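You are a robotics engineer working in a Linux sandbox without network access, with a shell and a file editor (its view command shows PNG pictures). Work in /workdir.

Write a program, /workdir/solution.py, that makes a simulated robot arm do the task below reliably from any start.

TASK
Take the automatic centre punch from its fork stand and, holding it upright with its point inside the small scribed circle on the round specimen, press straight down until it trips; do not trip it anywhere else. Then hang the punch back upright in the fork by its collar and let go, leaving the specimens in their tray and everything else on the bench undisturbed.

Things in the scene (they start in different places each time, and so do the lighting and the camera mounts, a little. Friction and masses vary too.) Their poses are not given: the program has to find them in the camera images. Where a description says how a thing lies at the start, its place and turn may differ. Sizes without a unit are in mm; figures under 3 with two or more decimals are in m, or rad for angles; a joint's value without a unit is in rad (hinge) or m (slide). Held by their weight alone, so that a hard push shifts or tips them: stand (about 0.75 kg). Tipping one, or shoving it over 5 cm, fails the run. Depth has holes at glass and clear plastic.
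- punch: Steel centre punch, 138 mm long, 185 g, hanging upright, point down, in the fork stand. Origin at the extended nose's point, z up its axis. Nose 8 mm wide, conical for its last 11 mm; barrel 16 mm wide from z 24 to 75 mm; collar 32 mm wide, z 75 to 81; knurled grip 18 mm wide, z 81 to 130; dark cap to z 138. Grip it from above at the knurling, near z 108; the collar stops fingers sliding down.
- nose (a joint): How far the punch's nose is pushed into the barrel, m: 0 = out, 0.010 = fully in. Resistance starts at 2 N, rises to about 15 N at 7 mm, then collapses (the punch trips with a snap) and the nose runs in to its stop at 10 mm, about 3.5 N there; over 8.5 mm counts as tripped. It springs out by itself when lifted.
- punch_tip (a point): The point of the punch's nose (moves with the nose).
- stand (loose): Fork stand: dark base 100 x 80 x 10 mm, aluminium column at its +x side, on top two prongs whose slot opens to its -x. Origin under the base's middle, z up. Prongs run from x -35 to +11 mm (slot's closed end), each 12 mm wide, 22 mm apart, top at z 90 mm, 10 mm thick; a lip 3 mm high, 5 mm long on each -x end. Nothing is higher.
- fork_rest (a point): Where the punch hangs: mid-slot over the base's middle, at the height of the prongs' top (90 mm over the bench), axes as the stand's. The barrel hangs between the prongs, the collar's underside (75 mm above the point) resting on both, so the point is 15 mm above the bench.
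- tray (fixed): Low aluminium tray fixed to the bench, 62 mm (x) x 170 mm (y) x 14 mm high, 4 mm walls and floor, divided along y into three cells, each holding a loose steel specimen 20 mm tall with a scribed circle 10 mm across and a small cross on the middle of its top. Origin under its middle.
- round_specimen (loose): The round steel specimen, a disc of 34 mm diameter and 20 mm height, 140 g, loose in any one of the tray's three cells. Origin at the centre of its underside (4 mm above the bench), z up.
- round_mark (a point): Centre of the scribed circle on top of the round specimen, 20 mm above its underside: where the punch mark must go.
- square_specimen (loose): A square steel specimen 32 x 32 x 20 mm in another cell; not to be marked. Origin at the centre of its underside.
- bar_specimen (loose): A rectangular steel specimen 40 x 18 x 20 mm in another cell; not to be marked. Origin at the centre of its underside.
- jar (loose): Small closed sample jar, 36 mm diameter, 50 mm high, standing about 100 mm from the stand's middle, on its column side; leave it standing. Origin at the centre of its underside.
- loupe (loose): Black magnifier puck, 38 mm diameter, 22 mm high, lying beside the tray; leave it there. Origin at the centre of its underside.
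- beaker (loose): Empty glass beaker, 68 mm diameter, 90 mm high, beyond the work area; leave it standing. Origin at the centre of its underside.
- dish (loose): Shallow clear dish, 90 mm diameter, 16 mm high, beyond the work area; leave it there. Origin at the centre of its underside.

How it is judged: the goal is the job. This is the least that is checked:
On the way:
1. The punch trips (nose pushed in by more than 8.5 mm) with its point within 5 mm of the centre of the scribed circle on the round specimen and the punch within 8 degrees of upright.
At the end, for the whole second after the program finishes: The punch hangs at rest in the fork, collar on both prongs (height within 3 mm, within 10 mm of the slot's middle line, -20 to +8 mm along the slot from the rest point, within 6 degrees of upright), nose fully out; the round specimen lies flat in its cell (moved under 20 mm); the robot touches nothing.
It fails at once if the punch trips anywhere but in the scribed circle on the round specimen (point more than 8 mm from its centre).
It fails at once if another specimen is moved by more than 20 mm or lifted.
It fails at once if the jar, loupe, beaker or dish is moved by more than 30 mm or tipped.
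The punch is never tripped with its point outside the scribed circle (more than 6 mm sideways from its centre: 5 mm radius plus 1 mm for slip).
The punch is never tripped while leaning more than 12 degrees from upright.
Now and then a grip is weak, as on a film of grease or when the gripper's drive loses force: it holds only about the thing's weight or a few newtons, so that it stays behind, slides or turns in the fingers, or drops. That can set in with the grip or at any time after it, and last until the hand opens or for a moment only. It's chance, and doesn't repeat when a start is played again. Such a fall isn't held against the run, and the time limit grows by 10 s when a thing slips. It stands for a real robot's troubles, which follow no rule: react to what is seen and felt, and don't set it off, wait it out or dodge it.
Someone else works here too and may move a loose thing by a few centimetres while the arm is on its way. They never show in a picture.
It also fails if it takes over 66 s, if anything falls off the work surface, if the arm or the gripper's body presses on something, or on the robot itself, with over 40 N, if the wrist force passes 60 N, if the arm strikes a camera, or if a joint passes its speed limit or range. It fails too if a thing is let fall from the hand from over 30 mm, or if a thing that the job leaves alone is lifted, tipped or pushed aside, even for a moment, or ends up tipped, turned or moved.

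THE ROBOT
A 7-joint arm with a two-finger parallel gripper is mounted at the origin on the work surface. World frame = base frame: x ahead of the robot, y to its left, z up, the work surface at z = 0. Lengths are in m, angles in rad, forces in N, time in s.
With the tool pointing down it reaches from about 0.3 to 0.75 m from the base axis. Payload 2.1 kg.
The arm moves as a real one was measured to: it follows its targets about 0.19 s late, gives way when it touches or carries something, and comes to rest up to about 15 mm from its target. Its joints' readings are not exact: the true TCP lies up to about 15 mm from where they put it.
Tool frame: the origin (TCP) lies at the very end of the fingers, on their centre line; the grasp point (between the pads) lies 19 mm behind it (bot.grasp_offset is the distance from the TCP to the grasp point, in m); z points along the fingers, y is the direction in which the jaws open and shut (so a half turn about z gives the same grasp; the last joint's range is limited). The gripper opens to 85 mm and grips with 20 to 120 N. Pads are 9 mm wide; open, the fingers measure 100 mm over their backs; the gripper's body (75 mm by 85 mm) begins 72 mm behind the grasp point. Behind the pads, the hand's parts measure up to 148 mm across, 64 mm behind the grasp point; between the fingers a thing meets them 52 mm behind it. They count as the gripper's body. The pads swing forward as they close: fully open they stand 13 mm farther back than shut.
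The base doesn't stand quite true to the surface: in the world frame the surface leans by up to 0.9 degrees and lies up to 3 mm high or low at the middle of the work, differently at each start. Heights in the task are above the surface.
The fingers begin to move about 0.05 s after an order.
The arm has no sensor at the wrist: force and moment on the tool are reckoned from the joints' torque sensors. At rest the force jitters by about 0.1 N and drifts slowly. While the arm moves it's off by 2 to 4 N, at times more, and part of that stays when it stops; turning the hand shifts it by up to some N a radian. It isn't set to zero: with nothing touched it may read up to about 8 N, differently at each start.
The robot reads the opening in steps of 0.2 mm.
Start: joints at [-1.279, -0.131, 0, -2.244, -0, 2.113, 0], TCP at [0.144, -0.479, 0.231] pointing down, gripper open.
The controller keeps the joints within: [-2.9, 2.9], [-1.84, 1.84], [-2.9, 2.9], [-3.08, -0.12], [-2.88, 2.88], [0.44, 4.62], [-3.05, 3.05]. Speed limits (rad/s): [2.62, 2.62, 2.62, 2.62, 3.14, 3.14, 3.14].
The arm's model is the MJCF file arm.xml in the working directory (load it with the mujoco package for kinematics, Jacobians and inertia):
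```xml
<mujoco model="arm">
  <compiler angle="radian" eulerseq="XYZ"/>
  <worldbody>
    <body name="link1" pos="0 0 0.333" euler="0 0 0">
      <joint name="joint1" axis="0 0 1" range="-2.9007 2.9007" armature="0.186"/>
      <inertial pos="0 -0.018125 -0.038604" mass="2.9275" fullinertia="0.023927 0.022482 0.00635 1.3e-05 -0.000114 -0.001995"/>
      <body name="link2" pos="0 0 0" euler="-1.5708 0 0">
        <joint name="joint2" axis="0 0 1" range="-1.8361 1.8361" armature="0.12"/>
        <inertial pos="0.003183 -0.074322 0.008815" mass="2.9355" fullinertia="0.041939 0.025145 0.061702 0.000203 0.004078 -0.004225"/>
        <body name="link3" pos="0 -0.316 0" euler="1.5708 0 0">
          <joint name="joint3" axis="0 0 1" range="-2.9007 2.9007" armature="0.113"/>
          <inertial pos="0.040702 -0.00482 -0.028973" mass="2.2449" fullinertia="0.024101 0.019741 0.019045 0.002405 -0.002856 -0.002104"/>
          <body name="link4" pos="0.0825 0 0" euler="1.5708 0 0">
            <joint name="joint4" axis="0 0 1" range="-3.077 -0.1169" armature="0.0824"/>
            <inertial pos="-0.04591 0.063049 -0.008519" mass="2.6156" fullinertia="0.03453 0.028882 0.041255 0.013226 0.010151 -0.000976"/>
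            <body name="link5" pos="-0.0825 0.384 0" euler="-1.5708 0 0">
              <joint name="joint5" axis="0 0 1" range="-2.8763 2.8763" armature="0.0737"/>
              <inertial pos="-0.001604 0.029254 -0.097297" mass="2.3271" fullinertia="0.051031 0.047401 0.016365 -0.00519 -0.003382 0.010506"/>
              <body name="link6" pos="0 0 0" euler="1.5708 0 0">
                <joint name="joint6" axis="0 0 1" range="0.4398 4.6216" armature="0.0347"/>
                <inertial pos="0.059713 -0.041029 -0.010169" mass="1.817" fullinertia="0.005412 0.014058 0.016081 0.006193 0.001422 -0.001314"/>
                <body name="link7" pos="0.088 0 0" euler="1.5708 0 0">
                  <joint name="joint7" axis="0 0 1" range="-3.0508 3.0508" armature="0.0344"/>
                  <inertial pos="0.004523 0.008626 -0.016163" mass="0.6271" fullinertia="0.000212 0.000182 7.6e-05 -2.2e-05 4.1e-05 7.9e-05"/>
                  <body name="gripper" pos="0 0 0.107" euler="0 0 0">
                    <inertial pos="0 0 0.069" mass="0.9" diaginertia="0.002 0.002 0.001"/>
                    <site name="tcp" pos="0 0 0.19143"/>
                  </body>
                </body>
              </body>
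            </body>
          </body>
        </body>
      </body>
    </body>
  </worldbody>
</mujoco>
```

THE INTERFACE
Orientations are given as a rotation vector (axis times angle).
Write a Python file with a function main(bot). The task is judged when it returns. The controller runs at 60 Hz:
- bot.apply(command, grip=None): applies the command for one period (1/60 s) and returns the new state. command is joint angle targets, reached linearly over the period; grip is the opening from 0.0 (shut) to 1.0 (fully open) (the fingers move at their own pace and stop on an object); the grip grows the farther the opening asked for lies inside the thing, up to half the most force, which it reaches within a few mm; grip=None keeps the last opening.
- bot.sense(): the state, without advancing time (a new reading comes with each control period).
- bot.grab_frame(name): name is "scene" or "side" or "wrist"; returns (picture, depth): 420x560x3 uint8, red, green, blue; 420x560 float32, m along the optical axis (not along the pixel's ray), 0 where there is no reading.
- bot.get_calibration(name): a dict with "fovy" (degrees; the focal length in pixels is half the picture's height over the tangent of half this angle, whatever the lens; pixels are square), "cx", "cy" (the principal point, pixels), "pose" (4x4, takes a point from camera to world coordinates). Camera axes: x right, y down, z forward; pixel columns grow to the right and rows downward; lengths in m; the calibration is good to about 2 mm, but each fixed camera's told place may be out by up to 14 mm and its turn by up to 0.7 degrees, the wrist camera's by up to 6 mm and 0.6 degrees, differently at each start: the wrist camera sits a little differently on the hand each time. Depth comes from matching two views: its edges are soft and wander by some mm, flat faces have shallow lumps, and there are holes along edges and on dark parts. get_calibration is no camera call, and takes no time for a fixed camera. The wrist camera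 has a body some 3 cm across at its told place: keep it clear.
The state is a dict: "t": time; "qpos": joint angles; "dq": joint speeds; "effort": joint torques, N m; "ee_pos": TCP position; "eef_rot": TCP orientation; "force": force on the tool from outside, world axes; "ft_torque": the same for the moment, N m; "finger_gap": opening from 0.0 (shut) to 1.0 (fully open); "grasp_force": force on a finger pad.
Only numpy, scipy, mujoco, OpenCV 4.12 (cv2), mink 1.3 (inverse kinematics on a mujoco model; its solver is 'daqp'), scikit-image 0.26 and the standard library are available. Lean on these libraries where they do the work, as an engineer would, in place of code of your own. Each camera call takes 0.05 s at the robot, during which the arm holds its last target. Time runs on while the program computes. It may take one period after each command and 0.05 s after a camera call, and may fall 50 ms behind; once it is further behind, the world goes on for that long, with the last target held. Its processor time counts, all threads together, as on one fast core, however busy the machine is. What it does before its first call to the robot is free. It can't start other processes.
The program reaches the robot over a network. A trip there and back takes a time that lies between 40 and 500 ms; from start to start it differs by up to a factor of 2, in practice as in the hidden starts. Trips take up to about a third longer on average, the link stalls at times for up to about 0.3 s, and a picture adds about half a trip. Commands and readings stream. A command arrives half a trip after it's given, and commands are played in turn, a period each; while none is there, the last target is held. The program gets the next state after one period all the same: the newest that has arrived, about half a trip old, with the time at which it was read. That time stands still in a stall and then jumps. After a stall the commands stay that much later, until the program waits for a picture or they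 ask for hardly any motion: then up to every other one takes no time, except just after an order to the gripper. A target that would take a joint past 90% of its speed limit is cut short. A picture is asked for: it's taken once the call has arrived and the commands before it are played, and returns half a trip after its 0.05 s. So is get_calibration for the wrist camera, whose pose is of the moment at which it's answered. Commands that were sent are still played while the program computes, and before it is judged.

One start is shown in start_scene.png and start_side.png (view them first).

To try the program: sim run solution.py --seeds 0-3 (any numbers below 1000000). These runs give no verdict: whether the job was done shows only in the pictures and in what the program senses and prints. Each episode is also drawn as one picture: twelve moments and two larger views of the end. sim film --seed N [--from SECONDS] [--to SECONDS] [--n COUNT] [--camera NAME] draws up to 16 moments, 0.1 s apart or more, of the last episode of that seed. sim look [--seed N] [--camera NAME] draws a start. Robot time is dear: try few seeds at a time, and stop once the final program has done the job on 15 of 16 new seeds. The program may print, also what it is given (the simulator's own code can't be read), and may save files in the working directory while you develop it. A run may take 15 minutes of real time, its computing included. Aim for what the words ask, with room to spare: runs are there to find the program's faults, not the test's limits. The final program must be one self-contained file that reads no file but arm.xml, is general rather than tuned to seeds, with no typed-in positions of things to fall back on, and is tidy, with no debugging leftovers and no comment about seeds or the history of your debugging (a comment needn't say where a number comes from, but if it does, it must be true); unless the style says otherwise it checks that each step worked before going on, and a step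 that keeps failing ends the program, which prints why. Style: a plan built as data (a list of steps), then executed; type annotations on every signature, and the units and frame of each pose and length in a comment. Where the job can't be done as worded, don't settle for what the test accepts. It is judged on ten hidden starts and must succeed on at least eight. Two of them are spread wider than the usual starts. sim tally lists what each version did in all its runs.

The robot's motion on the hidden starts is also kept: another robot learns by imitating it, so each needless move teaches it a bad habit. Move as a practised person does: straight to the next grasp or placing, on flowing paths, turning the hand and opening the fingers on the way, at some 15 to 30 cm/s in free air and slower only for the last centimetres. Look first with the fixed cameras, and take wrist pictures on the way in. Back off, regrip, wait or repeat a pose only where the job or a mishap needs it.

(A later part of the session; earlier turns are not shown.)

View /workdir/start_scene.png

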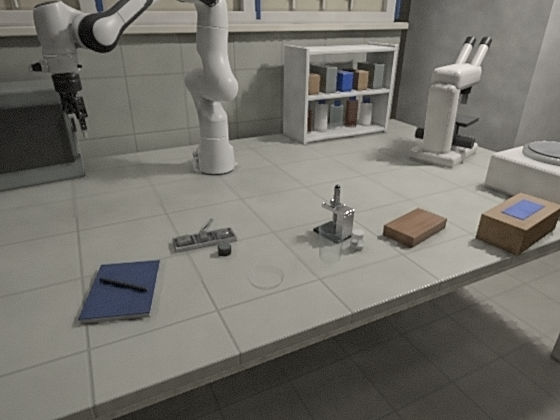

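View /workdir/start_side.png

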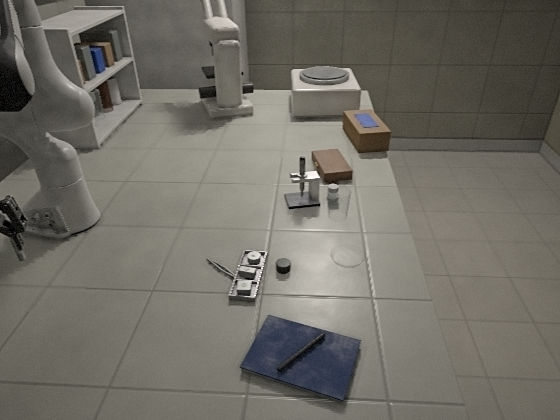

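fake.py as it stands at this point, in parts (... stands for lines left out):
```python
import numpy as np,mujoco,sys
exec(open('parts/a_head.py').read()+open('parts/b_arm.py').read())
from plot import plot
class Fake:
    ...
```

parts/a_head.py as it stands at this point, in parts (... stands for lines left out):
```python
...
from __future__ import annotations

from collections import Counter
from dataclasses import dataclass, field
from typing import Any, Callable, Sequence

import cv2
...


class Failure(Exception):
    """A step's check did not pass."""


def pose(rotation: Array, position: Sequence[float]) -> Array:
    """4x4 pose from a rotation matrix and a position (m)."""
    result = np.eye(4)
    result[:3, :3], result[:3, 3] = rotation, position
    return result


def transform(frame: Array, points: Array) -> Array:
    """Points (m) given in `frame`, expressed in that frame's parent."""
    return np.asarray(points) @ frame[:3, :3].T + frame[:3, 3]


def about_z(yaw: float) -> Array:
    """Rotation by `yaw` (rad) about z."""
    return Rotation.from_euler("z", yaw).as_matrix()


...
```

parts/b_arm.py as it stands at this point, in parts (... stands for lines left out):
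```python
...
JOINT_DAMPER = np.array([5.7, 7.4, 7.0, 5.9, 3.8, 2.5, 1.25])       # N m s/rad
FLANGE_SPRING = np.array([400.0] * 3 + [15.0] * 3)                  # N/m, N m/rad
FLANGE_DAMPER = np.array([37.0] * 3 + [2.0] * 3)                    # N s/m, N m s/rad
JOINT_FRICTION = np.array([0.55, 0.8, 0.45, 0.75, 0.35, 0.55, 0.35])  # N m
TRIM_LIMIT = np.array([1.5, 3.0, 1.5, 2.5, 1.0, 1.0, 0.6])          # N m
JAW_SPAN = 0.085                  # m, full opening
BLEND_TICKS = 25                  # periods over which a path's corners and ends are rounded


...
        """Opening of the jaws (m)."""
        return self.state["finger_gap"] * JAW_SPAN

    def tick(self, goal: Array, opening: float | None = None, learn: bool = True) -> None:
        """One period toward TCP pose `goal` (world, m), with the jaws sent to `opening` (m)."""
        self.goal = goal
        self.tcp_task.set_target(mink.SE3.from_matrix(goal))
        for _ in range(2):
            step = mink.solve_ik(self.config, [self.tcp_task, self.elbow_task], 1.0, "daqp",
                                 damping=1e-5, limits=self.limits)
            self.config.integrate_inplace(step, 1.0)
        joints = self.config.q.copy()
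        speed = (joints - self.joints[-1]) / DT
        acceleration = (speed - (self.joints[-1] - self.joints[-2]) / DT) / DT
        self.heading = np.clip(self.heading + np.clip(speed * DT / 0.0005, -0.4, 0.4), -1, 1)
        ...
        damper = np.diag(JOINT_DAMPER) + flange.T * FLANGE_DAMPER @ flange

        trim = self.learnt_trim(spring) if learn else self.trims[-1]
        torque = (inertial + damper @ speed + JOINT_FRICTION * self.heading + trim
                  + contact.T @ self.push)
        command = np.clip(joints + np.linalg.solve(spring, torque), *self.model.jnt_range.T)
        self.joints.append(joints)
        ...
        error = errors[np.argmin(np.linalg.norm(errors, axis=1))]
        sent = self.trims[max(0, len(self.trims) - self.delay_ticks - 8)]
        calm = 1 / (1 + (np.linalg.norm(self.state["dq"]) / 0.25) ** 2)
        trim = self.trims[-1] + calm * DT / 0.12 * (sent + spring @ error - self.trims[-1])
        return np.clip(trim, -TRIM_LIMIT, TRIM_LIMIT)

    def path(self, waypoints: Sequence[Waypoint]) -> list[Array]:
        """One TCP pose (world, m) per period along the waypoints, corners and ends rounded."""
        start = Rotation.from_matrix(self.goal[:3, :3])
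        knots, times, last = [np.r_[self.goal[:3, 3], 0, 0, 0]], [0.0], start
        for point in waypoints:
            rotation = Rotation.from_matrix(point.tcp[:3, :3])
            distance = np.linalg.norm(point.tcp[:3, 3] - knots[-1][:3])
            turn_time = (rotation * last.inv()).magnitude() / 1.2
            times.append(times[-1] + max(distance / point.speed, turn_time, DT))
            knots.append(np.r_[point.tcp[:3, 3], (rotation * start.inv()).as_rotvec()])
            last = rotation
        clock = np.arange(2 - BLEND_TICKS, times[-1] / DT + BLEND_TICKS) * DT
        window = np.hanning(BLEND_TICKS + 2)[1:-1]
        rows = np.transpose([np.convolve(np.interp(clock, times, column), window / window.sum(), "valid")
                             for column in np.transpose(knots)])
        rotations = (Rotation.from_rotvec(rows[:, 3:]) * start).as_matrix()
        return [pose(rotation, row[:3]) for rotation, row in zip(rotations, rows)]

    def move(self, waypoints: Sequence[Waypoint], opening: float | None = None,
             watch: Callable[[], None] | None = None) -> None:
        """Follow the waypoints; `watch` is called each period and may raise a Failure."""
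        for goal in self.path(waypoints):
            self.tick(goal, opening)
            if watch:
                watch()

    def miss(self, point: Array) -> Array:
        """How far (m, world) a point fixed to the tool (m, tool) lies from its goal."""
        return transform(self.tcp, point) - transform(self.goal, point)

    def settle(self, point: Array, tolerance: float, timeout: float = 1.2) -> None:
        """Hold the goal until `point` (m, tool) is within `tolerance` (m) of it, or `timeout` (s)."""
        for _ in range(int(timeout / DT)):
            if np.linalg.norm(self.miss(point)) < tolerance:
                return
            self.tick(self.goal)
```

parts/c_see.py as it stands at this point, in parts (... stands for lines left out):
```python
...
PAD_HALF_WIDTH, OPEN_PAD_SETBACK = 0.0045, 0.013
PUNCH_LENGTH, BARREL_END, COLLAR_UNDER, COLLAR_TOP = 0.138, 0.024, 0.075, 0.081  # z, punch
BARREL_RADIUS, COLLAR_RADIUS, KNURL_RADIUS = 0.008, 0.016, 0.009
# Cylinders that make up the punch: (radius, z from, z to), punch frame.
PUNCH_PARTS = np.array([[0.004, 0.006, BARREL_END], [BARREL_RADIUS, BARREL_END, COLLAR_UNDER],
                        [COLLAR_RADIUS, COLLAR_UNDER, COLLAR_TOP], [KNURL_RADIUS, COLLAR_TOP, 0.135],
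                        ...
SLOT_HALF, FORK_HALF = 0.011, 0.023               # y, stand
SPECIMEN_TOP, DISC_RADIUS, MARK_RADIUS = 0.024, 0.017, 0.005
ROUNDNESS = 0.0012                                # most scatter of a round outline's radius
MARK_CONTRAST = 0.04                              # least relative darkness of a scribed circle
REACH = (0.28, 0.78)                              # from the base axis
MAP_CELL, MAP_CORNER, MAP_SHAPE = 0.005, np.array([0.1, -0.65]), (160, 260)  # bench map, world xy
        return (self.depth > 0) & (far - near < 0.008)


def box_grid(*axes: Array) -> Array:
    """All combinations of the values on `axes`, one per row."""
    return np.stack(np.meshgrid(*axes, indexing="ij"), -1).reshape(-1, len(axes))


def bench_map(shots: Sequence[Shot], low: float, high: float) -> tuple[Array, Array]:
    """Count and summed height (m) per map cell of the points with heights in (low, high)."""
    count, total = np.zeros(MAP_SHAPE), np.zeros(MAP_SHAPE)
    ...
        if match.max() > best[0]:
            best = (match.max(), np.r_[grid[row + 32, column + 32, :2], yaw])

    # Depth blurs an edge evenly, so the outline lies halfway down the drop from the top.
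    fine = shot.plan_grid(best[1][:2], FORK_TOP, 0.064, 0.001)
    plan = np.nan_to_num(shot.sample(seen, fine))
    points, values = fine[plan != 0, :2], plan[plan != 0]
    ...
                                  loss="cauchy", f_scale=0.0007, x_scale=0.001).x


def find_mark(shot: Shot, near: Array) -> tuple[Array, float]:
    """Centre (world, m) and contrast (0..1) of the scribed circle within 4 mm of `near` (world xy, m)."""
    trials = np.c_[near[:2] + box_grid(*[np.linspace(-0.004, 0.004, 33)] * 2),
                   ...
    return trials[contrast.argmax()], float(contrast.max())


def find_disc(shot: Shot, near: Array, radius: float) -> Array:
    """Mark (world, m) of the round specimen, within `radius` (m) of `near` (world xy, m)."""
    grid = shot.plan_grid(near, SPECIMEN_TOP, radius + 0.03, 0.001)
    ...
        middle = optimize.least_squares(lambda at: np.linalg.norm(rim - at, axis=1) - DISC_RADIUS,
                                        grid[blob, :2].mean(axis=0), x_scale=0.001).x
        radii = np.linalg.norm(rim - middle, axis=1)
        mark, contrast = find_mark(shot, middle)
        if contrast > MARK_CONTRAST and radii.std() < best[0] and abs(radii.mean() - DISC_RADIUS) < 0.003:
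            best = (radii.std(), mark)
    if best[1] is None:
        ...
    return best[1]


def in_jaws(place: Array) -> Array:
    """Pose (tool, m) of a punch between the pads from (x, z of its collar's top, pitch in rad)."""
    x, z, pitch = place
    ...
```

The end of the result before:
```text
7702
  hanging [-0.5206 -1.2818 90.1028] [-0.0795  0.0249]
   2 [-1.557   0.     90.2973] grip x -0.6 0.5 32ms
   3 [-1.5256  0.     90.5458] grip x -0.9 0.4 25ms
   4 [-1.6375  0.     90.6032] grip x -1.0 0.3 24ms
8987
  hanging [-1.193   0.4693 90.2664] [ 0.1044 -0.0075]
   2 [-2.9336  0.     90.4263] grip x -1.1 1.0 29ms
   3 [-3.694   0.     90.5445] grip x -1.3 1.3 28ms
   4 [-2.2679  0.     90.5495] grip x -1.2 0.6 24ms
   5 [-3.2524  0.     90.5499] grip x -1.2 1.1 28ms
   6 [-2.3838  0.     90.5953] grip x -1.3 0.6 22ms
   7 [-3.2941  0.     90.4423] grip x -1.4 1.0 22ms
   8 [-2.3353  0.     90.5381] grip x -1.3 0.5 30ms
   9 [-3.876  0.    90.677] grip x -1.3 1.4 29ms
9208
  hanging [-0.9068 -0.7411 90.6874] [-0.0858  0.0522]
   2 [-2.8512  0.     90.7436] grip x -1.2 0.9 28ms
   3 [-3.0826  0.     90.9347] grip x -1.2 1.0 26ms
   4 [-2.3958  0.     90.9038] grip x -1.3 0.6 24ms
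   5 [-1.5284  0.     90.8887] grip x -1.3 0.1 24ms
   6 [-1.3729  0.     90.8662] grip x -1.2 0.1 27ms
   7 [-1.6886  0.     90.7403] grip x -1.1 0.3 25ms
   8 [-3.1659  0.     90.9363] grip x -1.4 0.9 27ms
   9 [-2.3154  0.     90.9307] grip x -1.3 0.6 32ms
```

```bash
cd /workdir; python - <<'E'
s=open('parts/a_head.py').read()
s=s.replace("from dataclasses import dataclass, field","from dataclasses import dataclass").replace("from typing import Any, Callable, Sequence","from typing import Any, Callable, Sequence")
s=s.replace('''    """A step's check did not pass."""
''','''    """A step's check did not pass."""


class BadGrip(Failure):
    """The punch is still in the hand, but has to be gripped afresh."""


class Dropped(Failure):
    """The punch is neither in the hand nor known to be in the fork."""


class BackInFork(Failure):
    """The punch that was lost hangs in the fork."""


class BadlyHung(Failure):
    """The punch is in the fork, but not at its rest."""
''')
s+='''def azimuth(vector: Array) -> float:
    """Direction (rad) of a vector's xy part."""
    return float(np.arctan2(vector[1], vector[0]))


def wrap(angle: float) -> float:
    """`angle` (rad) brought into -pi..pi."""
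    return (angle + np.pi) % (2 * np.pi) - np.pi


def box_grid(*axes: Sequence[float]) -> Array:
    """All combinations of the values on `axes`, one per row."""
    return np.stack(np.meshgrid(*axes, indexing="ij"), -1).reshape(-1, len(axes))


'''
open('parts/a_head.py','w').write(s)

s=open('parts/b_arm.py').read()
s=s.replace("JOINT_FRICTION = np.array([0.55, 0.8, 0.45, 0.75, 0.35, 0.55, 0.35])  # N m\nTRIM_LIMIT = np.array([1.5, 3.0, 1.5, 2.5, 1.0, 1.0, 0.6])          # N m",
"JOINT_FRICTION = np.array([0.52, 0.93, 0.7, 0.76, 0.83, 0.59, 0.38])  # N m\nJOINT_SAG = np.array([0.1, -1.28, 0.0, 0.5, 0.0, 0.2, -0.05])       # N m, usual steady shortfall\nTRIM_LIMIT = np.array([1.0, 1.5, 0.8, 1.2, 0.6, 0.6, 0.4])          # N m")
s=s.replace("JOINT_FRICTION * self.heading + trim\n                  + contact","JOINT_FRICTION * self.heading + JOINT_SAG + trim\n                  + contact")
s=s.replace("calm * DT / 0.12","calm * DT / 0.2")
s=s.replace("BLEND_TICKS = 25 ","TURN_SPEED = 1.1                  # rad/s, of the hand\nBLEND_TICKS = 25 ")
a=s.index("        self.tcp_task.set_target"); b=s.index("        speed = (joints")
s=s[:a]+"        joints = self.solve(self.config, goal, 2)\n"+s[b:]
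s=s.replace('''    def tick(self''','''    def solve(self, config: mink.Configuration, goal: Array, rounds: int) -> Array:
        """Bring `config` toward TCP pose `goal` (world, m); returns its joint angles (rad)."""
        self.tcp_task.set_target(mink.SE3.from_matrix(goal))
        for _ in range(rounds):
            step = mink.solve_ik(config, [self.tcp_task, self.elbow_task], 1.0, "daqp",
                                 damping=1e-5, limits=self.limits)
            config.integrate_inplace(step, 1.0)
        return config.q.copy()

    def tick(self''')
s=s[:s.index("    def path(")]+'''    def path(self, waypoints: Sequence[Waypoint]) -> list[Array]:
        """One TCP pose (world, m) per period along the waypoints, corners and ends rounded."""
        last = Rotation.from_matrix(self.goal[:3, :3])
        knots, times = [np.r_[self.goal[:3, 3], last.as_quat()]], [0.0]
        for point in waypoints:
            rotation = Rotation.from_matrix(point.tcp[:3, :3])
            distance = np.linalg.norm(point.tcp[:3, 3] - knots[-1][:3])
            turn = (rotation * last.inv()).magnitude()
            times.append(times[-1] + max(distance / point.speed, turn / TURN_SPEED, DT))
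            quaternion = rotation.as_quat()
            knots.append(np.r_[point.tcp[:3, 3], quaternion * np.copysign(1, quaternion @ knots[-1][3:])])
            last = rotation
        clock = np.arange(2 - BLEND_TICKS, times[-1] / DT + BLEND_TICKS) * DT
        window = np.hanning(BLEND_TICKS + 2)[1:-1]
        rows = np.transpose([np.convolve(np.interp(clock, times, column), window / window.sum(), "valid")
                             for column in np.transpose(knots)])
        return [pose(rotation, row[:3])
                for rotation, row in zip(Rotation.from_quat(rows[:, 3:]).as_matrix(), rows)]

    def swing(self, start: Array, end: Waypoint) -> list[Waypoint]:
        """Waypoints from TCP pose `start` (world, m) to `end` that turn the way the last joint can."""
        def spin(tcp: Array) -> float:
            outward = azimuth(tcp[:3, 3])
            return outward + wrap(azimuth(tcp[:3, 1]) + np.pi / 2 - outward)

        first, last = spin(start), spin(end.tcp)
        lean = about_z(-first) @ start[:3, :3]
        change = Rotation.from_matrix(about_z(-last) @ end.tcp[:3, :3] @ lean.T)
        return [Waypoint(pose(about_z(first + part * (last - first)) @ (change ** part).as_matrix() @ lean,
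                              start[:3, 3] + part * (end.tcp[:3, 3] - start[:3, 3])), end.speed)
                for part in np.linspace(0, 1, 7)[1:]]

    def can_follow(self, waypoints: Sequence[Waypoint]) -> bool:
        """Whether the path stays within the arm's reach and well within its joints' speeds."""
        config = mink.Configuration(self.model, self.config.q)
        for goal in self.path(waypoints)[::6]:
            before = config.q.copy()
            joints = self.solve(config, goal, 3)
            if (np.abs(self.tcp_task.compute_error(config)).max() > 0.003
                    or np.abs(joints - before).max() / (6 * DT) > 2.0):
                return False
        return True

    def move(self, waypoints: Sequence[Waypoint], opening: float | None = None,
             watch: Callable[[], None] | None = None) -> None:
        """Follow the waypoints, jaws to `opening` (m); brake if `watch` raises a Failure."""
        for goal in self.path(waypoints):
            stride = goal[:3, 3] - self.goal[:3, 3]
            self.tick(goal, opening)
            try:
                if watch:
                    watch()
            except Failure:
                for share in np.linspace(1, 0, 12):
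                    self.tick(pose(goal[:3, :3], self.goal[:3, 3] + share * stride), learn=False)
                raise

    def line_up(self, point: Array, tolerance: float) -> None:
        """Hold the goal until `point` (m, tool) is within `tolerance` (m) of it, sideways."""
        for tick in range(int(1.5 / DT)):
            miss = transform(self.tcp, point) - transform(self.goal, point)
            if np.hypot(*miss[:2]) < tolerance * (1 + tick * DT / 2) and abs(miss[2]) < 0.005:
                return
            self.tick(self.goal)
        raise Failure(f"the arm stays {1000 * np.linalg.norm(miss):.1f} mm off its goal")

    def work_jaws(self, opening: float, done: Callable[[], bool]) -> None:
        """Hold the goal and send the jaws to `opening` (m) until `done`, for 1.5 s at most."""
        for _ in range(int(1.5 / DT)):
            self.tick(self.goal, opening, learn=False)
            if done():
                return


'''
open('parts/b_arm.py','w').write(s)

s=open('parts/c_see.py').read()
a=s.index("def box_grid"); b=s.index("def bench_map"); s=s[:a]+s[b:]
a=s.index("def find_mark"); b=s.index("def find_disc")
s=s[:a]+'''def find_mark(shot: Shot, near: Array, radius: float) -> Array | None:
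    """Centre (world, m) of a scribed circle within `radius` (m) of `near` (world, m)."""
    angles = np.linspace(0, 2 * np.pi, 32, endpoint=False)
    ring = np.c_[np.cos(angles), np.sin(angles), np.zeros(32)]
    mark = np.r_[near[:2], shot.bench + SPECIMEN_TOP]
    for span, step in ((radius, 0.0006), (0.0008, 0.0002)):
        trials = mark + box_grid(*[np.arange(-span, span + step / 2, step)] * 2, [0.0])
        inner, line, outer = (shot.sample(shot.gray, trials[:, None] + ring * (MARK_RADIUS + beside))
                              for beside in (-0.0016, 0, 0.0016))
        around = np.minimum(inner, outer)
        on_top = np.abs(shot.sample(shot.height, trials[:, None] + ring * MARK_RADIUS) - SPECIMEN_TOP) < 0.004
        contrast = np.where(on_top, np.clip((around - line) / (around + 1), -0.15, 0.15), 0).mean(axis=1)
        mark = trials[contrast.argmax()]
    return mark if contrast.max() > MARK_CONTRAST else None


'''+s[b:]
s=s.replace('''        mark, contrast = find_mark(shot, middle)
        if contrast > MARK_CONTRAST and radii''','''        mark = find_mark(shot, middle, 0.004)
        if mark is not None and radii''').replace("MARK_CONTRAST = 0.04 ","MARK_CONTRAST = 0.03 ")
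s=s[:s.index("def in_jaws")]+'''def in_jaws(x: float, z: float, pitch: float) -> Array:
    """Pose (tool, m) of a punch between the pads: its grip point at (x, z), turned by `pitch` (rad)."""
    sine, cosine = np.sin(pitch), np.cos(pitch)
    rotation = np.array([[-cosine, 0, -sine], [0, 1, 0], [sine, 0, -cosine]])
    return pose(rotation, np.array([x, 0, z]) - GRIP_POINT * rotation[:, 2])


def find_held_punch(shot: Shot, hand: Array, expected: Array) -> Array | None:
    """The punch's (x, z, pitch) as for `in_jaws`, sought around `expected`; `hand`: TCP pose (world, m)."""
    near = shot.surface() & (shot.depth < 0.33) & (shot.height > SPECIMEN_TOP + 0.005)
    points = transform(np.linalg.inv(hand), shot.points[near])
    between_pads = (np.abs(points[:, 1]) < 0.006) & (points[:, 2] > -0.06)
    past_pads = (np.abs(points[:, 1]) < 0.014) & (points[:, 2] > 0.003)
    points = points[(between_pads | past_pads) & (np.abs(points[:, 0]) < 0.1)]
    if len(points) < 150:
        return None

    def distance(place: Array, some: Array) -> Array:
        punch = in_jaws(*place)
        return punch_distance((some - punch[:3, 3]) @ punch[:3, :3])

    few = points[::len(points) // 120]
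    pitches, slides = box_grid(expected[2] + np.radians(np.arange(-24, 25, 6)),
                               np.arange(-0.012, 0.046, 0.004)).T
    trials = np.c_[slides * np.sin(pitches), -0.015 + slides * np.cos(pitches), pitches]
    place = min([expected, *trials], key=lambda trial: np.minimum(np.abs(distance(trial, few)), 0.005).sum())
    for band, step in ((0.006, 3), (0.0025, 1)):
        close = points[::step][np.abs(distance(place, points[::step])) < band]
        if len(close) < 40:
            return None
        place = optimize.least_squares(distance, place, args=(close,), loss="cauchy", f_scale=0.0007,
                                       x_scale=[0.001, 0.001, 0.02], xtol=1e-4, max_nfev=15).x
    return place


def lying(place: Array) -> Array:
    """Pose (world, m) of a punch from its collar's middle (x, y, z) and its axis' yaw and rise (rad)."""
    rotation = Rotation.from_euler("yz", [np.pi / 2 - place[4], place[3]]).as_matrix()
    return pose(rotation, place[:3] - (COLLAR_UNDER + COLLAR_TOP) / 2 * rotation[:, 2])


def find_lying_punch(shot: Shot, near: Array, radius: float) -> Array | None:
    """Pose (world, m) of the punch lying with its collar within `radius` (m) of `near` (world xy, m)."""
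    low = shot.surface() & (shot.height < 0.075)
    height = cv2.GaussianBlur(np.where(low, shot.height, np.float32(0)), (0, 0), 1)
    peaks = shot.points[low & (height > 0.022) & (height == cv2.dilate(height, np.ones((13, 13))))]
    peaks = peaks[np.linalg.norm(peaks[:, :2] - near, axis=1) < radius]
    if len(peaks) == 0:
        return None

    # Try each peak as the collar's rim: the punch's back must run through it, with lower ground beside it.
    back = np.array([[-top, 0, z] for top, start, end in PUNCH_PARTS[:4]
                     for z in np.arange(start + 0.003, end, 0.006)])                   # m, punch
    beside = np.r_[box_grid([0], [-0.018, 0.018], [0.03, 0.045, 0.06, 0.1, 0.115, 0.13]), [[0, 0, 0.148]]]
    attitudes = box_grid(np.radians(np.arange(0, 360, 8)), np.radians(np.arange(-24, 25, 6)))
    frames = [lying(np.r_[0, 0, -COLLAR_RADIUS, attitude]) for attitude in attitudes]
    backs, besides = (np.array([transform(frame, part) for frame in frames]) for part in (back, beside))
    starts = []
    for peak in peaks:
        above = shot.sample(shot.height, peak + backs) - (peak[2] + backs[..., 2] - shot.bench)
        below = shot.sample(shot.height, peak + besides) < peak[2] + besides[..., 2] - shot.bench + 0.002
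        score = np.nan_to_num(np.exp(-(above / 0.005) ** 2)).mean(axis=1) * below.mean(axis=1)
        starts.append((score.max(), np.r_[peak - COLLAR_RADIUS * UP, attitudes[score.argmax()]]))

    def local(place: Array, some: Array) -> Array:
        punch = lying(place)
        return (some - punch[:3, 3]) @ punch[:3, :3]

    raised = shot.points[low & (shot.height > 0.005)]
    best = (0.75, None)
    for _, place in sorted(starts, key=lambda start: -start[0])[:3]:
        around = raised[np.linalg.norm(raised - place[:3], axis=1) < 0.09]
        for band in (0.006, 0.003):
            close = around[np.abs(punch_distance(local(place, around))) < band]
            if len(close) < 100:
                break
            place = optimize.least_squares(lambda trial: punch_distance(local(trial, close)), place,
                                           loss="cauchy", f_scale=0.001, xtol=1e-4, max_nfev=15,
                                           x_scale=[0.001, 0.001, 0.001, 0.02, 0.02]).x
        points = local(place, around)
        on_skin = points[np.abs(punch_distance(points)) < 0.0015]
        covered = np.mean(np.histogram(on_skin[:, 2], 12, (0.012, 0.132))[0] >= 8)
        has_collar = (np.hypot(*on_skin[:, :2].T) > 0.012).sum() >= 15
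        agree = len(on_skin) / max((punch_distance(points) < 0.002).sum(), 1)
        if has_collar and covered * agree > best[0]:
            best = (covered * agree, lying(place))
    return best[1]


'''
s=s.replace("# Cylinders that","GRIP_POINT = 0.108                                # z, punch\n# Cylinders that")
s=s.replace("    # Depth blurs an edge evenly, so the outline lies halfway down the drop from the top.\n","")
open('parts/c_see.py','w').write(s)
E
cat > parts/d_job.py <<'E'
# ---------------------------------------------------------------- the job

PUNCH_WEIGHT = 1.8                # N
HANG_HEIGHT = FORK_TOP - COLLAR_UNDER  # m, height of the hanging punch's point
CARRY_HEIGHT = 0.045              # m, height of the point on the way: clear of the tray and the loupe
HOVER_HEIGHT = 0.188              # m, height of the TCP when it looks at the hanging punch
SEAT = -0.004                     # m, stand x at which the punch is hung
READY_OPENING = 0.05              # m
FIRM_GRIP = 35.0                  # N on a pad
BUMP_FORCE = 12.0                 # N, change of force that stops a move close to things
TRIPPED_FORCE = 19.5              # N, more than the nose bears before it trips
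NOSE_TRAVEL = 0.010               # m
MOST_SPIN = 2.85                  # rad, of tool x away from the outward direction
FAST, BRISK, NEAR, GENTLE = 0.3, 0.25, 0.14, 0.06  # m/s


class Job:
    """The robot and what has been found out about the bench."""

    def __init__(self, bot: Any) -> None:
        self.bot, self.arm = bot, Arm(bot)
        self.tries = 0                    # earlier failures of the step at hand
        self.marked = False
        self.calibration: dict = {}       # of the wrist camera
        self.mount = np.eye(4)            # wrist camera pose, tool, m
        self.level = np.eye(3)            # turns the hand's read orientation into its true one
        self.bench = 0.0                  # m, world z of the bench near the hand
        self.yaw = 0.0                    # rad, world direction of tool x
        self.stand = np.eye(4)            # stand pose, world, m
        self.tray = np.eye(4)             # tray pose, world, m
        self.mark = np.zeros(3)           # m, world
        self.loose = np.eye(4)            # pose of the punch while it is not in the hand, world, m
        self.held = np.zeros(3)           # x, z (m, tool) and pitch (rad) of the punch, see in_jaws

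    @property
    def hand(self) -> Array:
        """TCP pose (world, m) with its orientation levelled on the bench."""
        return pose(self.level @ self.arm.tcp[:3, :3], self.arm.tcp[:3, 3])

    @property
    def tip(self) -> Array:
        """The held punch's point (m, tool)."""
        return in_jaws(*self.held)[:3, 3]

    @property
    def point(self) -> Array:
        """The held punch's point (m, world)."""
        return transform(self.hand, self.tip)

    def look(self) -> Shot:
        """Take a wrist picture with the arm at rest."""
        picture, depth = self.bot.grab_frame("wrist")
        self.arm.state = self.bot.sense()
        tcp = self.arm.tcp
        shot = Shot(picture, depth, self.calibration, tcp @ self.mount, tcp[:3, 3])
        self.level, self.bench = shot.level, shot.bench
        return shot

    def look_holding(self) -> tuple[Shot, float]:
        """Take a wrist picture and update `held`; also gives how far (m) the point has moved in the hand."""
        shot, before = self.look(), self.tip
        self.check_held()
        place = find_held_punch(shot, self.hand, self.held)
        if place is None:
            raise BadGrip("the punch does not show between the fingers")
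        if abs(place[2] - self.held[2]) < np.radians(2.3):  # within the scatter of the fit
            place[2] = self.held[2]
        self.held = place
        return shot, float(np.linalg.norm(self.tip - before))

    def face(self, low: float, high: float, where: Array) -> None:
        """Choose the least turn that puts tool x between two directions (rad) at `where` (world, m)."""
        middle, outward = (low + high) / 2, azimuth(where)
        yaw = middle + np.clip(wrap(self.yaw - middle), low - middle, high - middle)
        self.yaw = outward + np.clip(wrap(yaw - outward + np.pi / 2) - np.pi / 2, -MOST_SPIN, MOST_SPIN)

    def hand_at(self, position: Array, speed: float, rotation: Array | None = None) -> Waypoint:
        """Waypoint with the TCP at `position` (world, m); fingers down unless `rotation` (world) is given."""
        rotation = pointing_down(self.yaw) if rotation is None else rotation
        return Waypoint(pose(self.level.T @ rotation, position), speed)

    def point_at(self, position: Array, speed: float) -> Waypoint:
        """Waypoint with the held punch upright and its point at `position` (world, m)."""
        rotation = pointing_down(self.yaw) @ Rotation.from_euler("y", -self.held[2]).as_matrix()
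        return self.hand_at(position - rotation @ self.tip, speed, rotation)

    def at_height(self, position: Array, height: float) -> Array:
        """The world point (m) at `height` (m) over `position` (world, m)."""
        return np.r_[position[:2], self.bench + height]

    def in_stand(self, position: Array) -> Array:
        """A world point (m) in the stand's frame."""
        return transform(np.linalg.inv(self.stand), position)

    def check_held(self) -> None:
        """Raise if the jaws have closed on nothing."""
        if self.arm.gap < 0.011:
            raise Dropped("the punch has left the fingers")

    def guard(self, holding: bool) -> Callable[[], None]:
        """A watch for `Arm.move` that stops at a bump and, if `holding`, at the loss of the punch."""
        start = self.arm.state["force"].copy()

        def watch() -> None:
            if holding:
                self.check_held()
            if np.linalg.norm(self.arm.state["force"] - start) > BUMP_FORCE:
                raise Failure("the hand has run into something")
        return watch

    def close_jaws(self) -> None:
        """Close until the pads press or meet, then check that the knurling is between them."""
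        self.arm.work_jaws(0.0, lambda: self.arm.state["grasp_force"] > FIRM_GRIP or self.arm.gap < 0.011)
        if not 0.013 < self.arm.gap < 0.021:
            raise Failure(f"the jaws closed to {1000 * self.arm.gap:.1f} mm, not on the knurling")

    def round_stand(self, far: Array) -> list[Array]:
        """Points (world, m) that lead from the slot's mouth to `far` (world, m) clear of stand and jar."""
        goal = self.in_stand(far)[:2]
        side = np.copysign(1, goal[1])
        route = [np.array([-0.075, 0.0])]
        for corner in ([-0.068, 0.062 * side], [0.12, 0.08 * side]):
            line = np.linspace(route[-1], goal, 80)
            if np.hypot(line[:, 0] - np.clip(line[:, 0], -0.018, 0.11), line[:, 1]).min() > 0.055:
                break
            route.append(np.array(corner))
        return [transform(self.stand, [*place, CARRY_HEIGHT]) for place in route[1:]]

    def face_tray(self, where: Array) -> None:
        """Turn so that the row of specimens will pass beside the fingers in the wrist picture."""
        along = azimuth(self.tray[:, 0]) - np.pi / 2
        self.face(along - np.radians(50), along - np.radians(8), where)

    def sight_hanging_punch(self, shot: Shot) -> bool:
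        """Update the stand's pose from `shot`, and the punch's if it hangs there."""
        self.stand = find_fork(shot, self.stand[:2, 3])
        point = find_hanging_punch(shot, self.stand)
        if point is not None:
            self.loose = pose(np.eye(3), point)
        return point is not None

    def hover_over_stand(self, opening: float) -> None:
        """Bring the empty hand, jaws at `opening` (m), to where the fork shows in front of the fingers."""
        here = self.arm.goal[:3, 3]
        view = self.at_height(self.stand[:3, 3] + pointing_down(self.yaw) @ [0.012, 0, 0], HOVER_HEIGHT)
        route = [self.hand_at(view, FAST)]
        if here[2] < view[2] - 0.02:
            route.insert(0, Waypoint(pose(self.arm.goal[:3, :3], [*here[:2], view[2] - 0.02]), 0.2))
        self.arm.move(route, opening)


def survey(job: Job) -> None:
    """Find stand and tray with the fixed cameras, and the wrist camera's true place on the hand."""
    frames, times = [], [job.bot.sense()["t"]]
    for name in ("scene", "side"):
        frames.append((*job.bot.grab_frame(name), job.bot.get_calibration(name)))
        times.append(job.bot.sense()["t"])
    job.arm.delay_ticks = round(np.diff(times).min() / DT) + 1
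    job.calibration = job.bot.get_calibration("wrist")
    job.mount = np.linalg.inv(job.arm.tcp) @ job.calibration["pose"]
    error = mount_error(job.look(), job.hand)
    job.mount[:3, 3] += error
    job.level, job.bench, job.yaw = np.eye(3), 0.0, azimuth(job.hand[:, 0])

    shots = [Shot(picture, depth, told, told["pose"], np.array([np.mean(REACH), 0, 0]))
             for picture, depth, told in frames]
    stand = spot_stand(shots)
    tray, yaw = spot_tray(shots, stand)
    job.stand, job.tray = pose(np.eye(3), [*stand, 0]), pose(about_z(yaw), [*tray, 0])


def go_to_punch(job: Job) -> None:
    """Move over the stand and find the hanging punch with the wrist camera."""
    job.face_tray(job.stand[:3, 3])
    job.hover_over_stand(JAW_SPAN)
    if not job.sight_hanging_punch(job.look()):
        raise Failure("the punch does not show in the fork")


def grip(job: Job) -> None:
    """Come down on the punch and close on its knurling."""
    job.held = np.array([0.0, -job.bot.grasp_offset, 0.0])
    point = job.loose[:3, 3]
    job.arm.move([job.point_at(point + 0.06 * UP, NEAR), job.point_at(point + 0.015 * UP, NEAR),
                  job.point_at(point, GENTLE)], READY_OPENING, job.guard(holding=False))
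    job.arm.line_up(np.zeros(3), 0.0015)
    job.close_jaws()
    job.held[2] = np.arcsin(-job.hand[2, 0])
    if job.arm.state["grasp_force"] < FIRM_GRIP:
        raise BadGrip("the gripper has no force")


def lift(job: Job) -> None:
    """Raise the collar clear of the lips and see that the punch has come along."""
    job.arm.push, job.arm.push_at = PUNCH_WEIGHT * UP, job.tip
    job.arm.move([job.point_at(job.at_height(job.loose[:3, 3], CARRY_HEIGHT), NEAR)],
                 watch=job.check_held)
    slip = job.look_holding()[1]
    if slip > 0.006 or job.arm.state["grasp_force"] < FIRM_GRIP:
        raise BadGrip(f"the grip is weak, the punch is {1000 * slip:.0f} mm out of place")


def carry_to_tray(job: Job) -> None:
    """Leave the fork by its open end, stop beside the tray and pick out the round specimen."""
    job.face_tray(job.tray[:3, 3])
    view = transform(job.tray, [-0.06, 0, 0]) + pointing_down(job.yaw) @ [0.015 + 0.04 * job.tries, 0, 0]
    route = [job.point_at(job.at_height(view, CARRY_HEIGHT), BRISK)]
    if np.linalg.norm(job.in_stand(job.point)[:2]) < 0.04:
        mouth = transform(job.stand, [-0.07, job.in_stand(job.point)[1], CARRY_HEIGHT])
        route = [job.point_at(mouth, NEAR), *(job.point_at(via, BRISK) for via in job.round_stand(view)),
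                 *route]
    job.arm.move(route, watch=job.check_held)
    job.mark = find_disc(job.look_holding()[0], job.tray[:2, 3], 0.1)


def aim(job: Job) -> None:
    """Hold the point over the scribed circle, a little past it so that it shows, and find its centre."""
    view = job.mark + pointing_down(job.yaw) @ [0.007, 0, -0.022]
    route = [job.point_at(view, 0.18)]
    if job.point[2] < view[2] - 0.008:
        route.insert(0, job.point_at(np.r_[job.point[:2], view[2]], NEAR))
    job.arm.move(route, watch=job.check_held)
    shot = job.look_holding()[0]
    if abs(job.held[2]) > np.radians(15):
        raise BadGrip("the punch has turned in the fingers")
    mark = find_mark(shot, job.mark, 0.012)
    if mark is None:
        raise Failure("the scribed circle does not show under the point")
    job.mark = mark


def press(job: Job) -> None:
    """Set the point on the mark and press until the punch has tripped."""
    arm, clearance = job.arm, 0.003
    halfway = (job.point[2] - job.mark[2] + clearance) / 2
    arm.move([job.point_at(job.mark + halfway * UP, GENTLE), job.point_at(job.mark + clearance * UP, 0.04)],
             watch=job.guard(holding=True))
    arm.line_up(job.tip, 0.0012)
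    arm.push_at = job.tip
    touch = arm.goal[2, 3] - clearance                # m, world z of the TCP when the point touches
    unloaded, goal, push, loads = arm.state["force"][2], arm.goal.copy(), 0.0, [0.0] * 3
    while min(loads[-3:]) < TRIPPED_FORCE and len(loads) < 5 / DT:
        # The goal follows the hand down if the fingers slide; the push leads the load by a little only.
        goal[2, 3] = max(goal[2, 3] - 0.02 * DT, min(touch - NOSE_TRAVEL, arm.tcp[2, 3]))
        if goal[2, 3] < touch:
            push = max(push, min(push + 22 * DT, loads[-1] + 10, TRIPPED_FORCE + 7))
        arm.push = (PUNCH_WEIGHT - push) * UP
        arm.tick(goal.copy(), learn=False)
        loads.append(arm.state["force"][2] - unloaded)
        job.check_held()
    travel = touch - arm.tcp[2, 3]
    job.marked = min(loads[-3:]) >= TRIPPED_FORCE and travel > 0.0075
    print(f"pressed {1000 * travel:.1f} mm with {loads[-1]:.0f} N")

    slid = travel > NOSE_TRAVEL + 0.005
    for left in np.linspace(push, 9 if slid else 0, 12):
        arm.push = (PUNCH_WEIGHT - left) * UP
        arm.tick(arm.goal, learn=False)
    if slid:
        renew_grip_on_collar(job)
    if not job.marked:
        raise Failure("the punch did not trip")


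def renew_grip_on_collar(job: Job) -> None:
    """The fingers have slid down to the collar: open and close them while they steady the punch on it."""
    print("the fingers slid while pressing; gripping afresh")
    arm = job.arm
    arm.work_jaws(0.024, lambda: arm.gap > 0.023)
    job.close_jaws()
    job.held[1] = COLLAR_TOP - GRIP_POINT
    arm.push = PUNCH_WEIGHT * UP


def carry_to_fork(job: Job) -> None:
    """Bring the punch in front of the slot and find the fork again."""
    local = job.in_stand(job.point)
    if abs(local[1]) < SLOT_HALF and PRONG_TIP < local[0] < SLOT_END and local[2] < FORK_TOP:
        return
    route = []
    if local[2] < CARRY_HEIGHT - 0.004:
        route.append(job.point_at(job.at_height(job.point, CARRY_HEIGHT + 0.004), NEAR))
    # With the jaws along the slot, the fork shows beside the fingers.
    across = azimuth(job.stand[:, 0]) - np.pi / 2
    job.face(across - np.radians(45), across - np.radians(5), job.stand[:3, 3])
    view = transform(job.stand, [-0.08, np.clip(local[1], -0.025, 0.01) - 0.02 * job.tries, CARRY_HEIGHT])
    if local[2] > FORK_TOP:
        route += job.arm.swing(job.arm.goal, job.point_at(np.r_[view[:2], job.point[2]], BRISK))
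    else:
        route += [job.point_at(via, BRISK) for via in reversed(job.round_stand(job.point))]
    job.arm.move([*route, job.point_at(view, BRISK)], watch=job.check_held)
    job.stand = find_fork(job.look_holding()[0], job.stand[:2, 3])


def hang(job: Job) -> None:
    """Slide the barrel into the slot, over the lips, and set the collar down on the prongs."""
    x, y, _ = job.in_stand(job.point)
    if x > -0.012 and abs(y) < SLOT_HALF:
        way = [(x, y, -0.002, GENTLE)]
    else:
        way = [(-0.058, 0, 0.024, NEAR), (-0.04, 0, 0.019, 0.08), (SEAT, 0, 0.008, 0.09)]
        way = [place for place in way if place[0] > x or abs(y) > SLOT_HALF] + [(SEAT, 0, -0.002, 0.04)]
    job.arm.move([job.point_at(transform(job.stand, [along, beside, HANG_HEIGHT + above]), speed)
                  for along, beside, above, speed in way], watch=job.guard(holding=True))
    job.arm.push = np.zeros(3)
    job.arm.line_up(job.tip, 0.004)


def let_go(job: Job) -> None:
    """Open the jaws and rise clear of the punch."""
    job.arm.work_jaws(READY_OPENING, lambda: job.arm.gap > 0.025)
    if job.arm.gap <= 0.025:
        raise Failure("the jaws do not open")
    job.hover_over_stand(READY_OPENING)


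def check_fork(job: Job) -> None:
    """See that the punch hangs at its rest."""
    if not job.sight_hanging_punch(job.look()):
        raise Dropped("the punch does not hang in the fork")
    x, y, z = job.in_stand(job.loose[:3, 3]) - HANG_HEIGHT * UP
    print(f"the punch hangs at {1000 * x:.1f}, {1000 * y:.1f}, {1000 * z:.1f} mm from its rest")
    if job.marked and not (-0.016 < x < 0.007 and abs(y) < 0.006 and abs(z) < 0.002):
        raise BadlyHung("the punch hangs out of place")


def search(job: Job) -> None:
    """Look down from above for the dropped punch: where it was lost first, then to either side."""
    arm = job.arm
    if job.tries == 0:
        job.loose, arm.push = job.hand, np.zeros(3)
    view = job.loose[:3, 3] + pointing_down(job.yaw) @ [(0.04, 0.2, -0.12, 0.04)[job.tries], 0, 0]
    view = job.at_height(view * np.clip(np.hypot(*view[:2]), 0.33, 0.68) / np.hypot(*view[:2]), 0.21)
    job.face(job.yaw, job.yaw, view)
    above = pose(arm.goal[:3, :3], job.at_height(arm.goal[:3, 3], 0.2))
    arm.move([Waypoint(above, BRISK), *arm.swing(above, job.hand_at(view, BRISK))], READY_OPENING)
    shot = job.look()
    punch = find_lying_punch(shot, view[:2], 0.35)
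    if punch is not None:
        job.loose = punch
        return
    if np.linalg.norm(job.in_stand(view)[:2]) < 0.2 and find_hanging_punch(shot, job.stand) is not None:
        raise BackInFork("it has fallen into the fork")
    raise Failure("the dropped punch does not show")


def slanted_grasp(job: Job, slant: float, along: float) -> Array:
    """TCP pose (world, m) that holds the lying punch at `along` (m, punch z), `slant` (rad) off its axis."""
    spot, axis = transform(job.loose, [0, 0, along]), job.loose[:3, 2]
    outward = azimuth(spot)
    yaw = outward + np.clip(wrap(azimuth(axis) - outward), -MOST_SPIN, MOST_SPIN)
    lean = np.pi / 2 - slant - np.arcsin(axis[2])
    rotation = pointing_down(yaw) @ Rotation.from_euler("y", -lean).as_matrix()
    room = spot[2] - job.bench - 0.002 - PAD_HALF_WIDTH * np.sin(lean)
    return pose(rotation, spot + min(0.014, room / np.cos(lean)) * rotation[:, 2])


def in_the_way(job: Job, shot: Shot, grasp: Array) -> int:
    """How many of the points seen lie where the hand passes on its way in to `grasp` (world, m)."""
    points = shot.points[shot.surface() & (shot.height > 0.005) & (shot.height < 0.15)]
    points = points[punch_distance(transform(np.linalg.inv(job.loose), points)) > 0.005]
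    solid = np.concatenate([np.c_[points[:, :2], job.bench + part * (points[:, 2] - job.bench)]
                            for part in (1.0, 0.7, 0.4)])
    x, y, z = transform(np.linalg.inv(grasp), solid).T
    fingers = (z < 0.002) & (np.abs(x) < 0.009 - 0.2 * z) & (np.abs(y) < 0.028 - 0.3 * z) & (z > -0.05)
    body = (z <= -0.05) & (np.abs(x) < np.where(z < -0.08, 0.05, 0.025)) & (np.abs(y) < 0.075)
    return int((fingers | body).sum())


def pick_up(job: Job) -> None:
    """Grip the lying punch with the hand slanted toward its cap, so that it can be hung up again."""
    arm, shot = job.arm, job.look()
    for slant, along in box_grid(np.radians([45, 60]), [0.112, 0.122, 0.102]):
        grasp = slanted_grasp(job, slant, along)
        if in_the_way(job, shot, grasp) > 20:
            continue
        ready = transform(grasp, [0, 0, -0.06])
        route = arm.swing(arm.goal, job.hand_at(job.at_height(ready, 0.2), BRISK, grasp[:3, :3]))
        route.append(job.hand_at(ready, 0.2, grasp[:3, :3]))
        if arm.can_follow([*route, job.hand_at(grasp[:3, 3], NEAR, grasp[:3, :3])]):
            break
    else:
        raise Failure("there is no free way to the dropped punch")
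    arm.move(route, 0.036, job.guard(holding=False))
    punch = find_lying_punch(job.look(), transform(job.loose, [0, 0, COLLAR_TOP])[:2], 0.03)
    if punch is None or punch[:3, 2] @ job.loose[:3, 2] < 0.9:
        raise Dropped("the punch has rolled on")
    job.loose = punch
    grasp = slanted_grasp(job, slant, along)
    arm.move([job.hand_at(transform(grasp, [0, 0, -0.025]), 0.1, grasp[:3, :3]),
              job.hand_at(grasp[:3, 3], GENTLE, grasp[:3, :3])], watch=job.guard(holding=False))
    arm.line_up(np.zeros(3), 0.003)
    job.close_jaws()
    job.held = np.r_[transform(np.linalg.inv(grasp) @ job.loose, [0, 0, GRIP_POINT])[[0, 2]], -slant]
    job.yaw = azimuth(grasp[:3, 0])
    arm.push, arm.push_at = PUNCH_WEIGHT * UP, np.zeros(3)
    upright = job.point_at(job.at_height(grasp[:3, 3], FORK_TOP + 0.025), BRISK)
    arm.move([job.hand_at(grasp[:3, 3] + 0.13 * UP, 0.2, grasp[:3, :3]), upright], watch=job.check_held)
    job.look_holding()


# ---------------------------------------------------------------- the plan

@dataclass(frozen=True)
class Step:
    """An action that checks its own result, and the actions to go through before it is tried again."""
    action: Callable[[Job], None]
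    before_retry: tuple[Callable[[Job], None], ...] = ()


TAKE = [Step(grip, (let_go, check_fork)), Step(lift)]
MARK = [Step(carry_to_tray), Step(aim, (carry_to_tray,)), Step(press, (aim,))]
PUT_BACK = [Step(carry_to_fork), Step(hang, (back_out, carry_to_fork)), Step(let_go), Step(check_fork)]
PLAN = [Step(survey), Step(go_to_punch), *TAKE, *MARK, *PUT_BACK]

# Each remedy leaves the punch hanging in the fork, from where the job starts over if it is still to do.
REMEDIES = {
    BadGrip: PUT_BACK,
    Dropped: [Step(search), Step(pick_up, (search,)), *PUT_BACK],
    BackInFork: [Step(go_to_punch), Step(check_fork)],
    BadlyHung: [*TAKE, *PUT_BACK],
}
MOST_TRIES = 4


def main(bot: Any) -> None:
    """Work through the plan; a step that keeps failing ends the program."""
    job, todo, failures = Job(bot), list(PLAN), Counter()
    while todo:
        step = todo.pop(0)
        name = step.action.__name__
        job.tries = failures[name]
        try:
            step.action(job)
        except Failure as failure:
            failures[name] += 1
            print(f"{job.arm.state['t']:.1f} s, {name}: {failure}")
            if failures[name] >= MOST_TRIES:
                print(f"giving up: {name} keeps failing")
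                return
            if type(failure) in REMEDIES:
                todo = REMEDIES[type(failure)] + ([] if job.marked else TAKE + MARK + PUT_BACK)
            else:
                todo = [*map(Step, step.before_retry), step, *todo]
    print(f"{job.arm.state['t']:.1f} s, done: the specimen is marked and the punch hangs in its fork")
E
python - <<'E'
s=open('/workdir/parts/d_job.py').read()
s=s.replace('''def let_go(job''','''def back_out(job: Job) -> None:
    """Draw the punch back out of the slot, clear of the lips."""
    x, y, _ = job.in_stand(job.point)
    job.arm.push = PUNCH_WEIGHT * UP
    job.arm.move([job.point_at(transform(job.stand, [along, y, CARRY_HEIGHT]), NEAR) for along in (x, -0.08)],
                 watch=job.check_held)


def let_go(job''')
open('/workdir/parts/d_job.py','w').write(s)
E
cat > build.sh <<'E'
cat parts/[a-d]*.py > solution.py; cat solution.py rec.py ${1:-/dev/null} > dev.py
E
sh build.sh; sim run dev.py --seeds 0,3,4,5
```

```text
seed 0: ran (20.94 s, 0.6 s of it while the program computed)
  peaks (forces smoothed over 0.04 s; joint_speed as a share of its limit): {'wrist_N': 25.39, 'joint_speed': 0.38}
  printed:
    pressed 11.8 mm with 21 N
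    15.1 s, hang: the hand has run into something
    the punch hangs at -3.6, 0.4, 0.6 mm from its rest
    19.5 s, done: the specimen is marked and the punch hangs in its fork
    data/r_1799214484_7702.pkl t=19.5
seed 3: ran (18.16 s, 0.5 s of it while the program computed)
  peaks (forces smoothed over 0.04 s; joint_speed as a share of its limit): {'wrist_N': 24.64, 'joint_speed': 0.3}
  printed:
    pressed 13.3 mm with 22 N
    the punch hangs at -3.9, 0.4, -1.1 mm from its rest
    16.7 s, done: the specimen is marked and the punch hangs in its fork
    data/r_1799214481_8678.pkl t=16.7
seed 4: ran (25.53 s, 0.67 s of it while the program computed)
  peaks (forces smoothed over 0.04 s; joint_speed as a share of its limit): {'wrist_N': 23.59, 'joint_speed': 0.32}
  printed:
    pressed 13.1 mm with 22 N
    16.0 s, hang: the hand has run into something
    19.5 s, hang: the hand has run into something
    the punch hangs at -1.3, 0.8, -0.5 mm from its rest
    24.1 s, done: the specimen is marked and the punch hangs in its fork
    data/r_1799214491_9727.pkl t=24.1
seed 5: ran (18.87 s, 0.52 s of it while the program computed)
  peaks (forces smoothed over 0.04 s; joint_speed as a share of its limit): {'wrist_N': 25.8, 'joint_speed': 0.31}
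  printed:
    pressed 11.9 mm with 23 N
    the punch hangs at -3.0, -0.2, 0.3 mm from its rest
    17.4 s, done: the specimen is marked and the punch hangs in its fork
    data/r_1799214483_8716.pkl t=17.5
seed 0 drawn, picture: /workdir/pics/film_16_0.png
seed 3 drawn, picture: /workdir/pics/film_16_3.png
seed 4 drawn, picture: /workdir/pics/film_16_4.png
seed 5 drawn, picture: /workdir/pics/film_16_5.png
4 run
```

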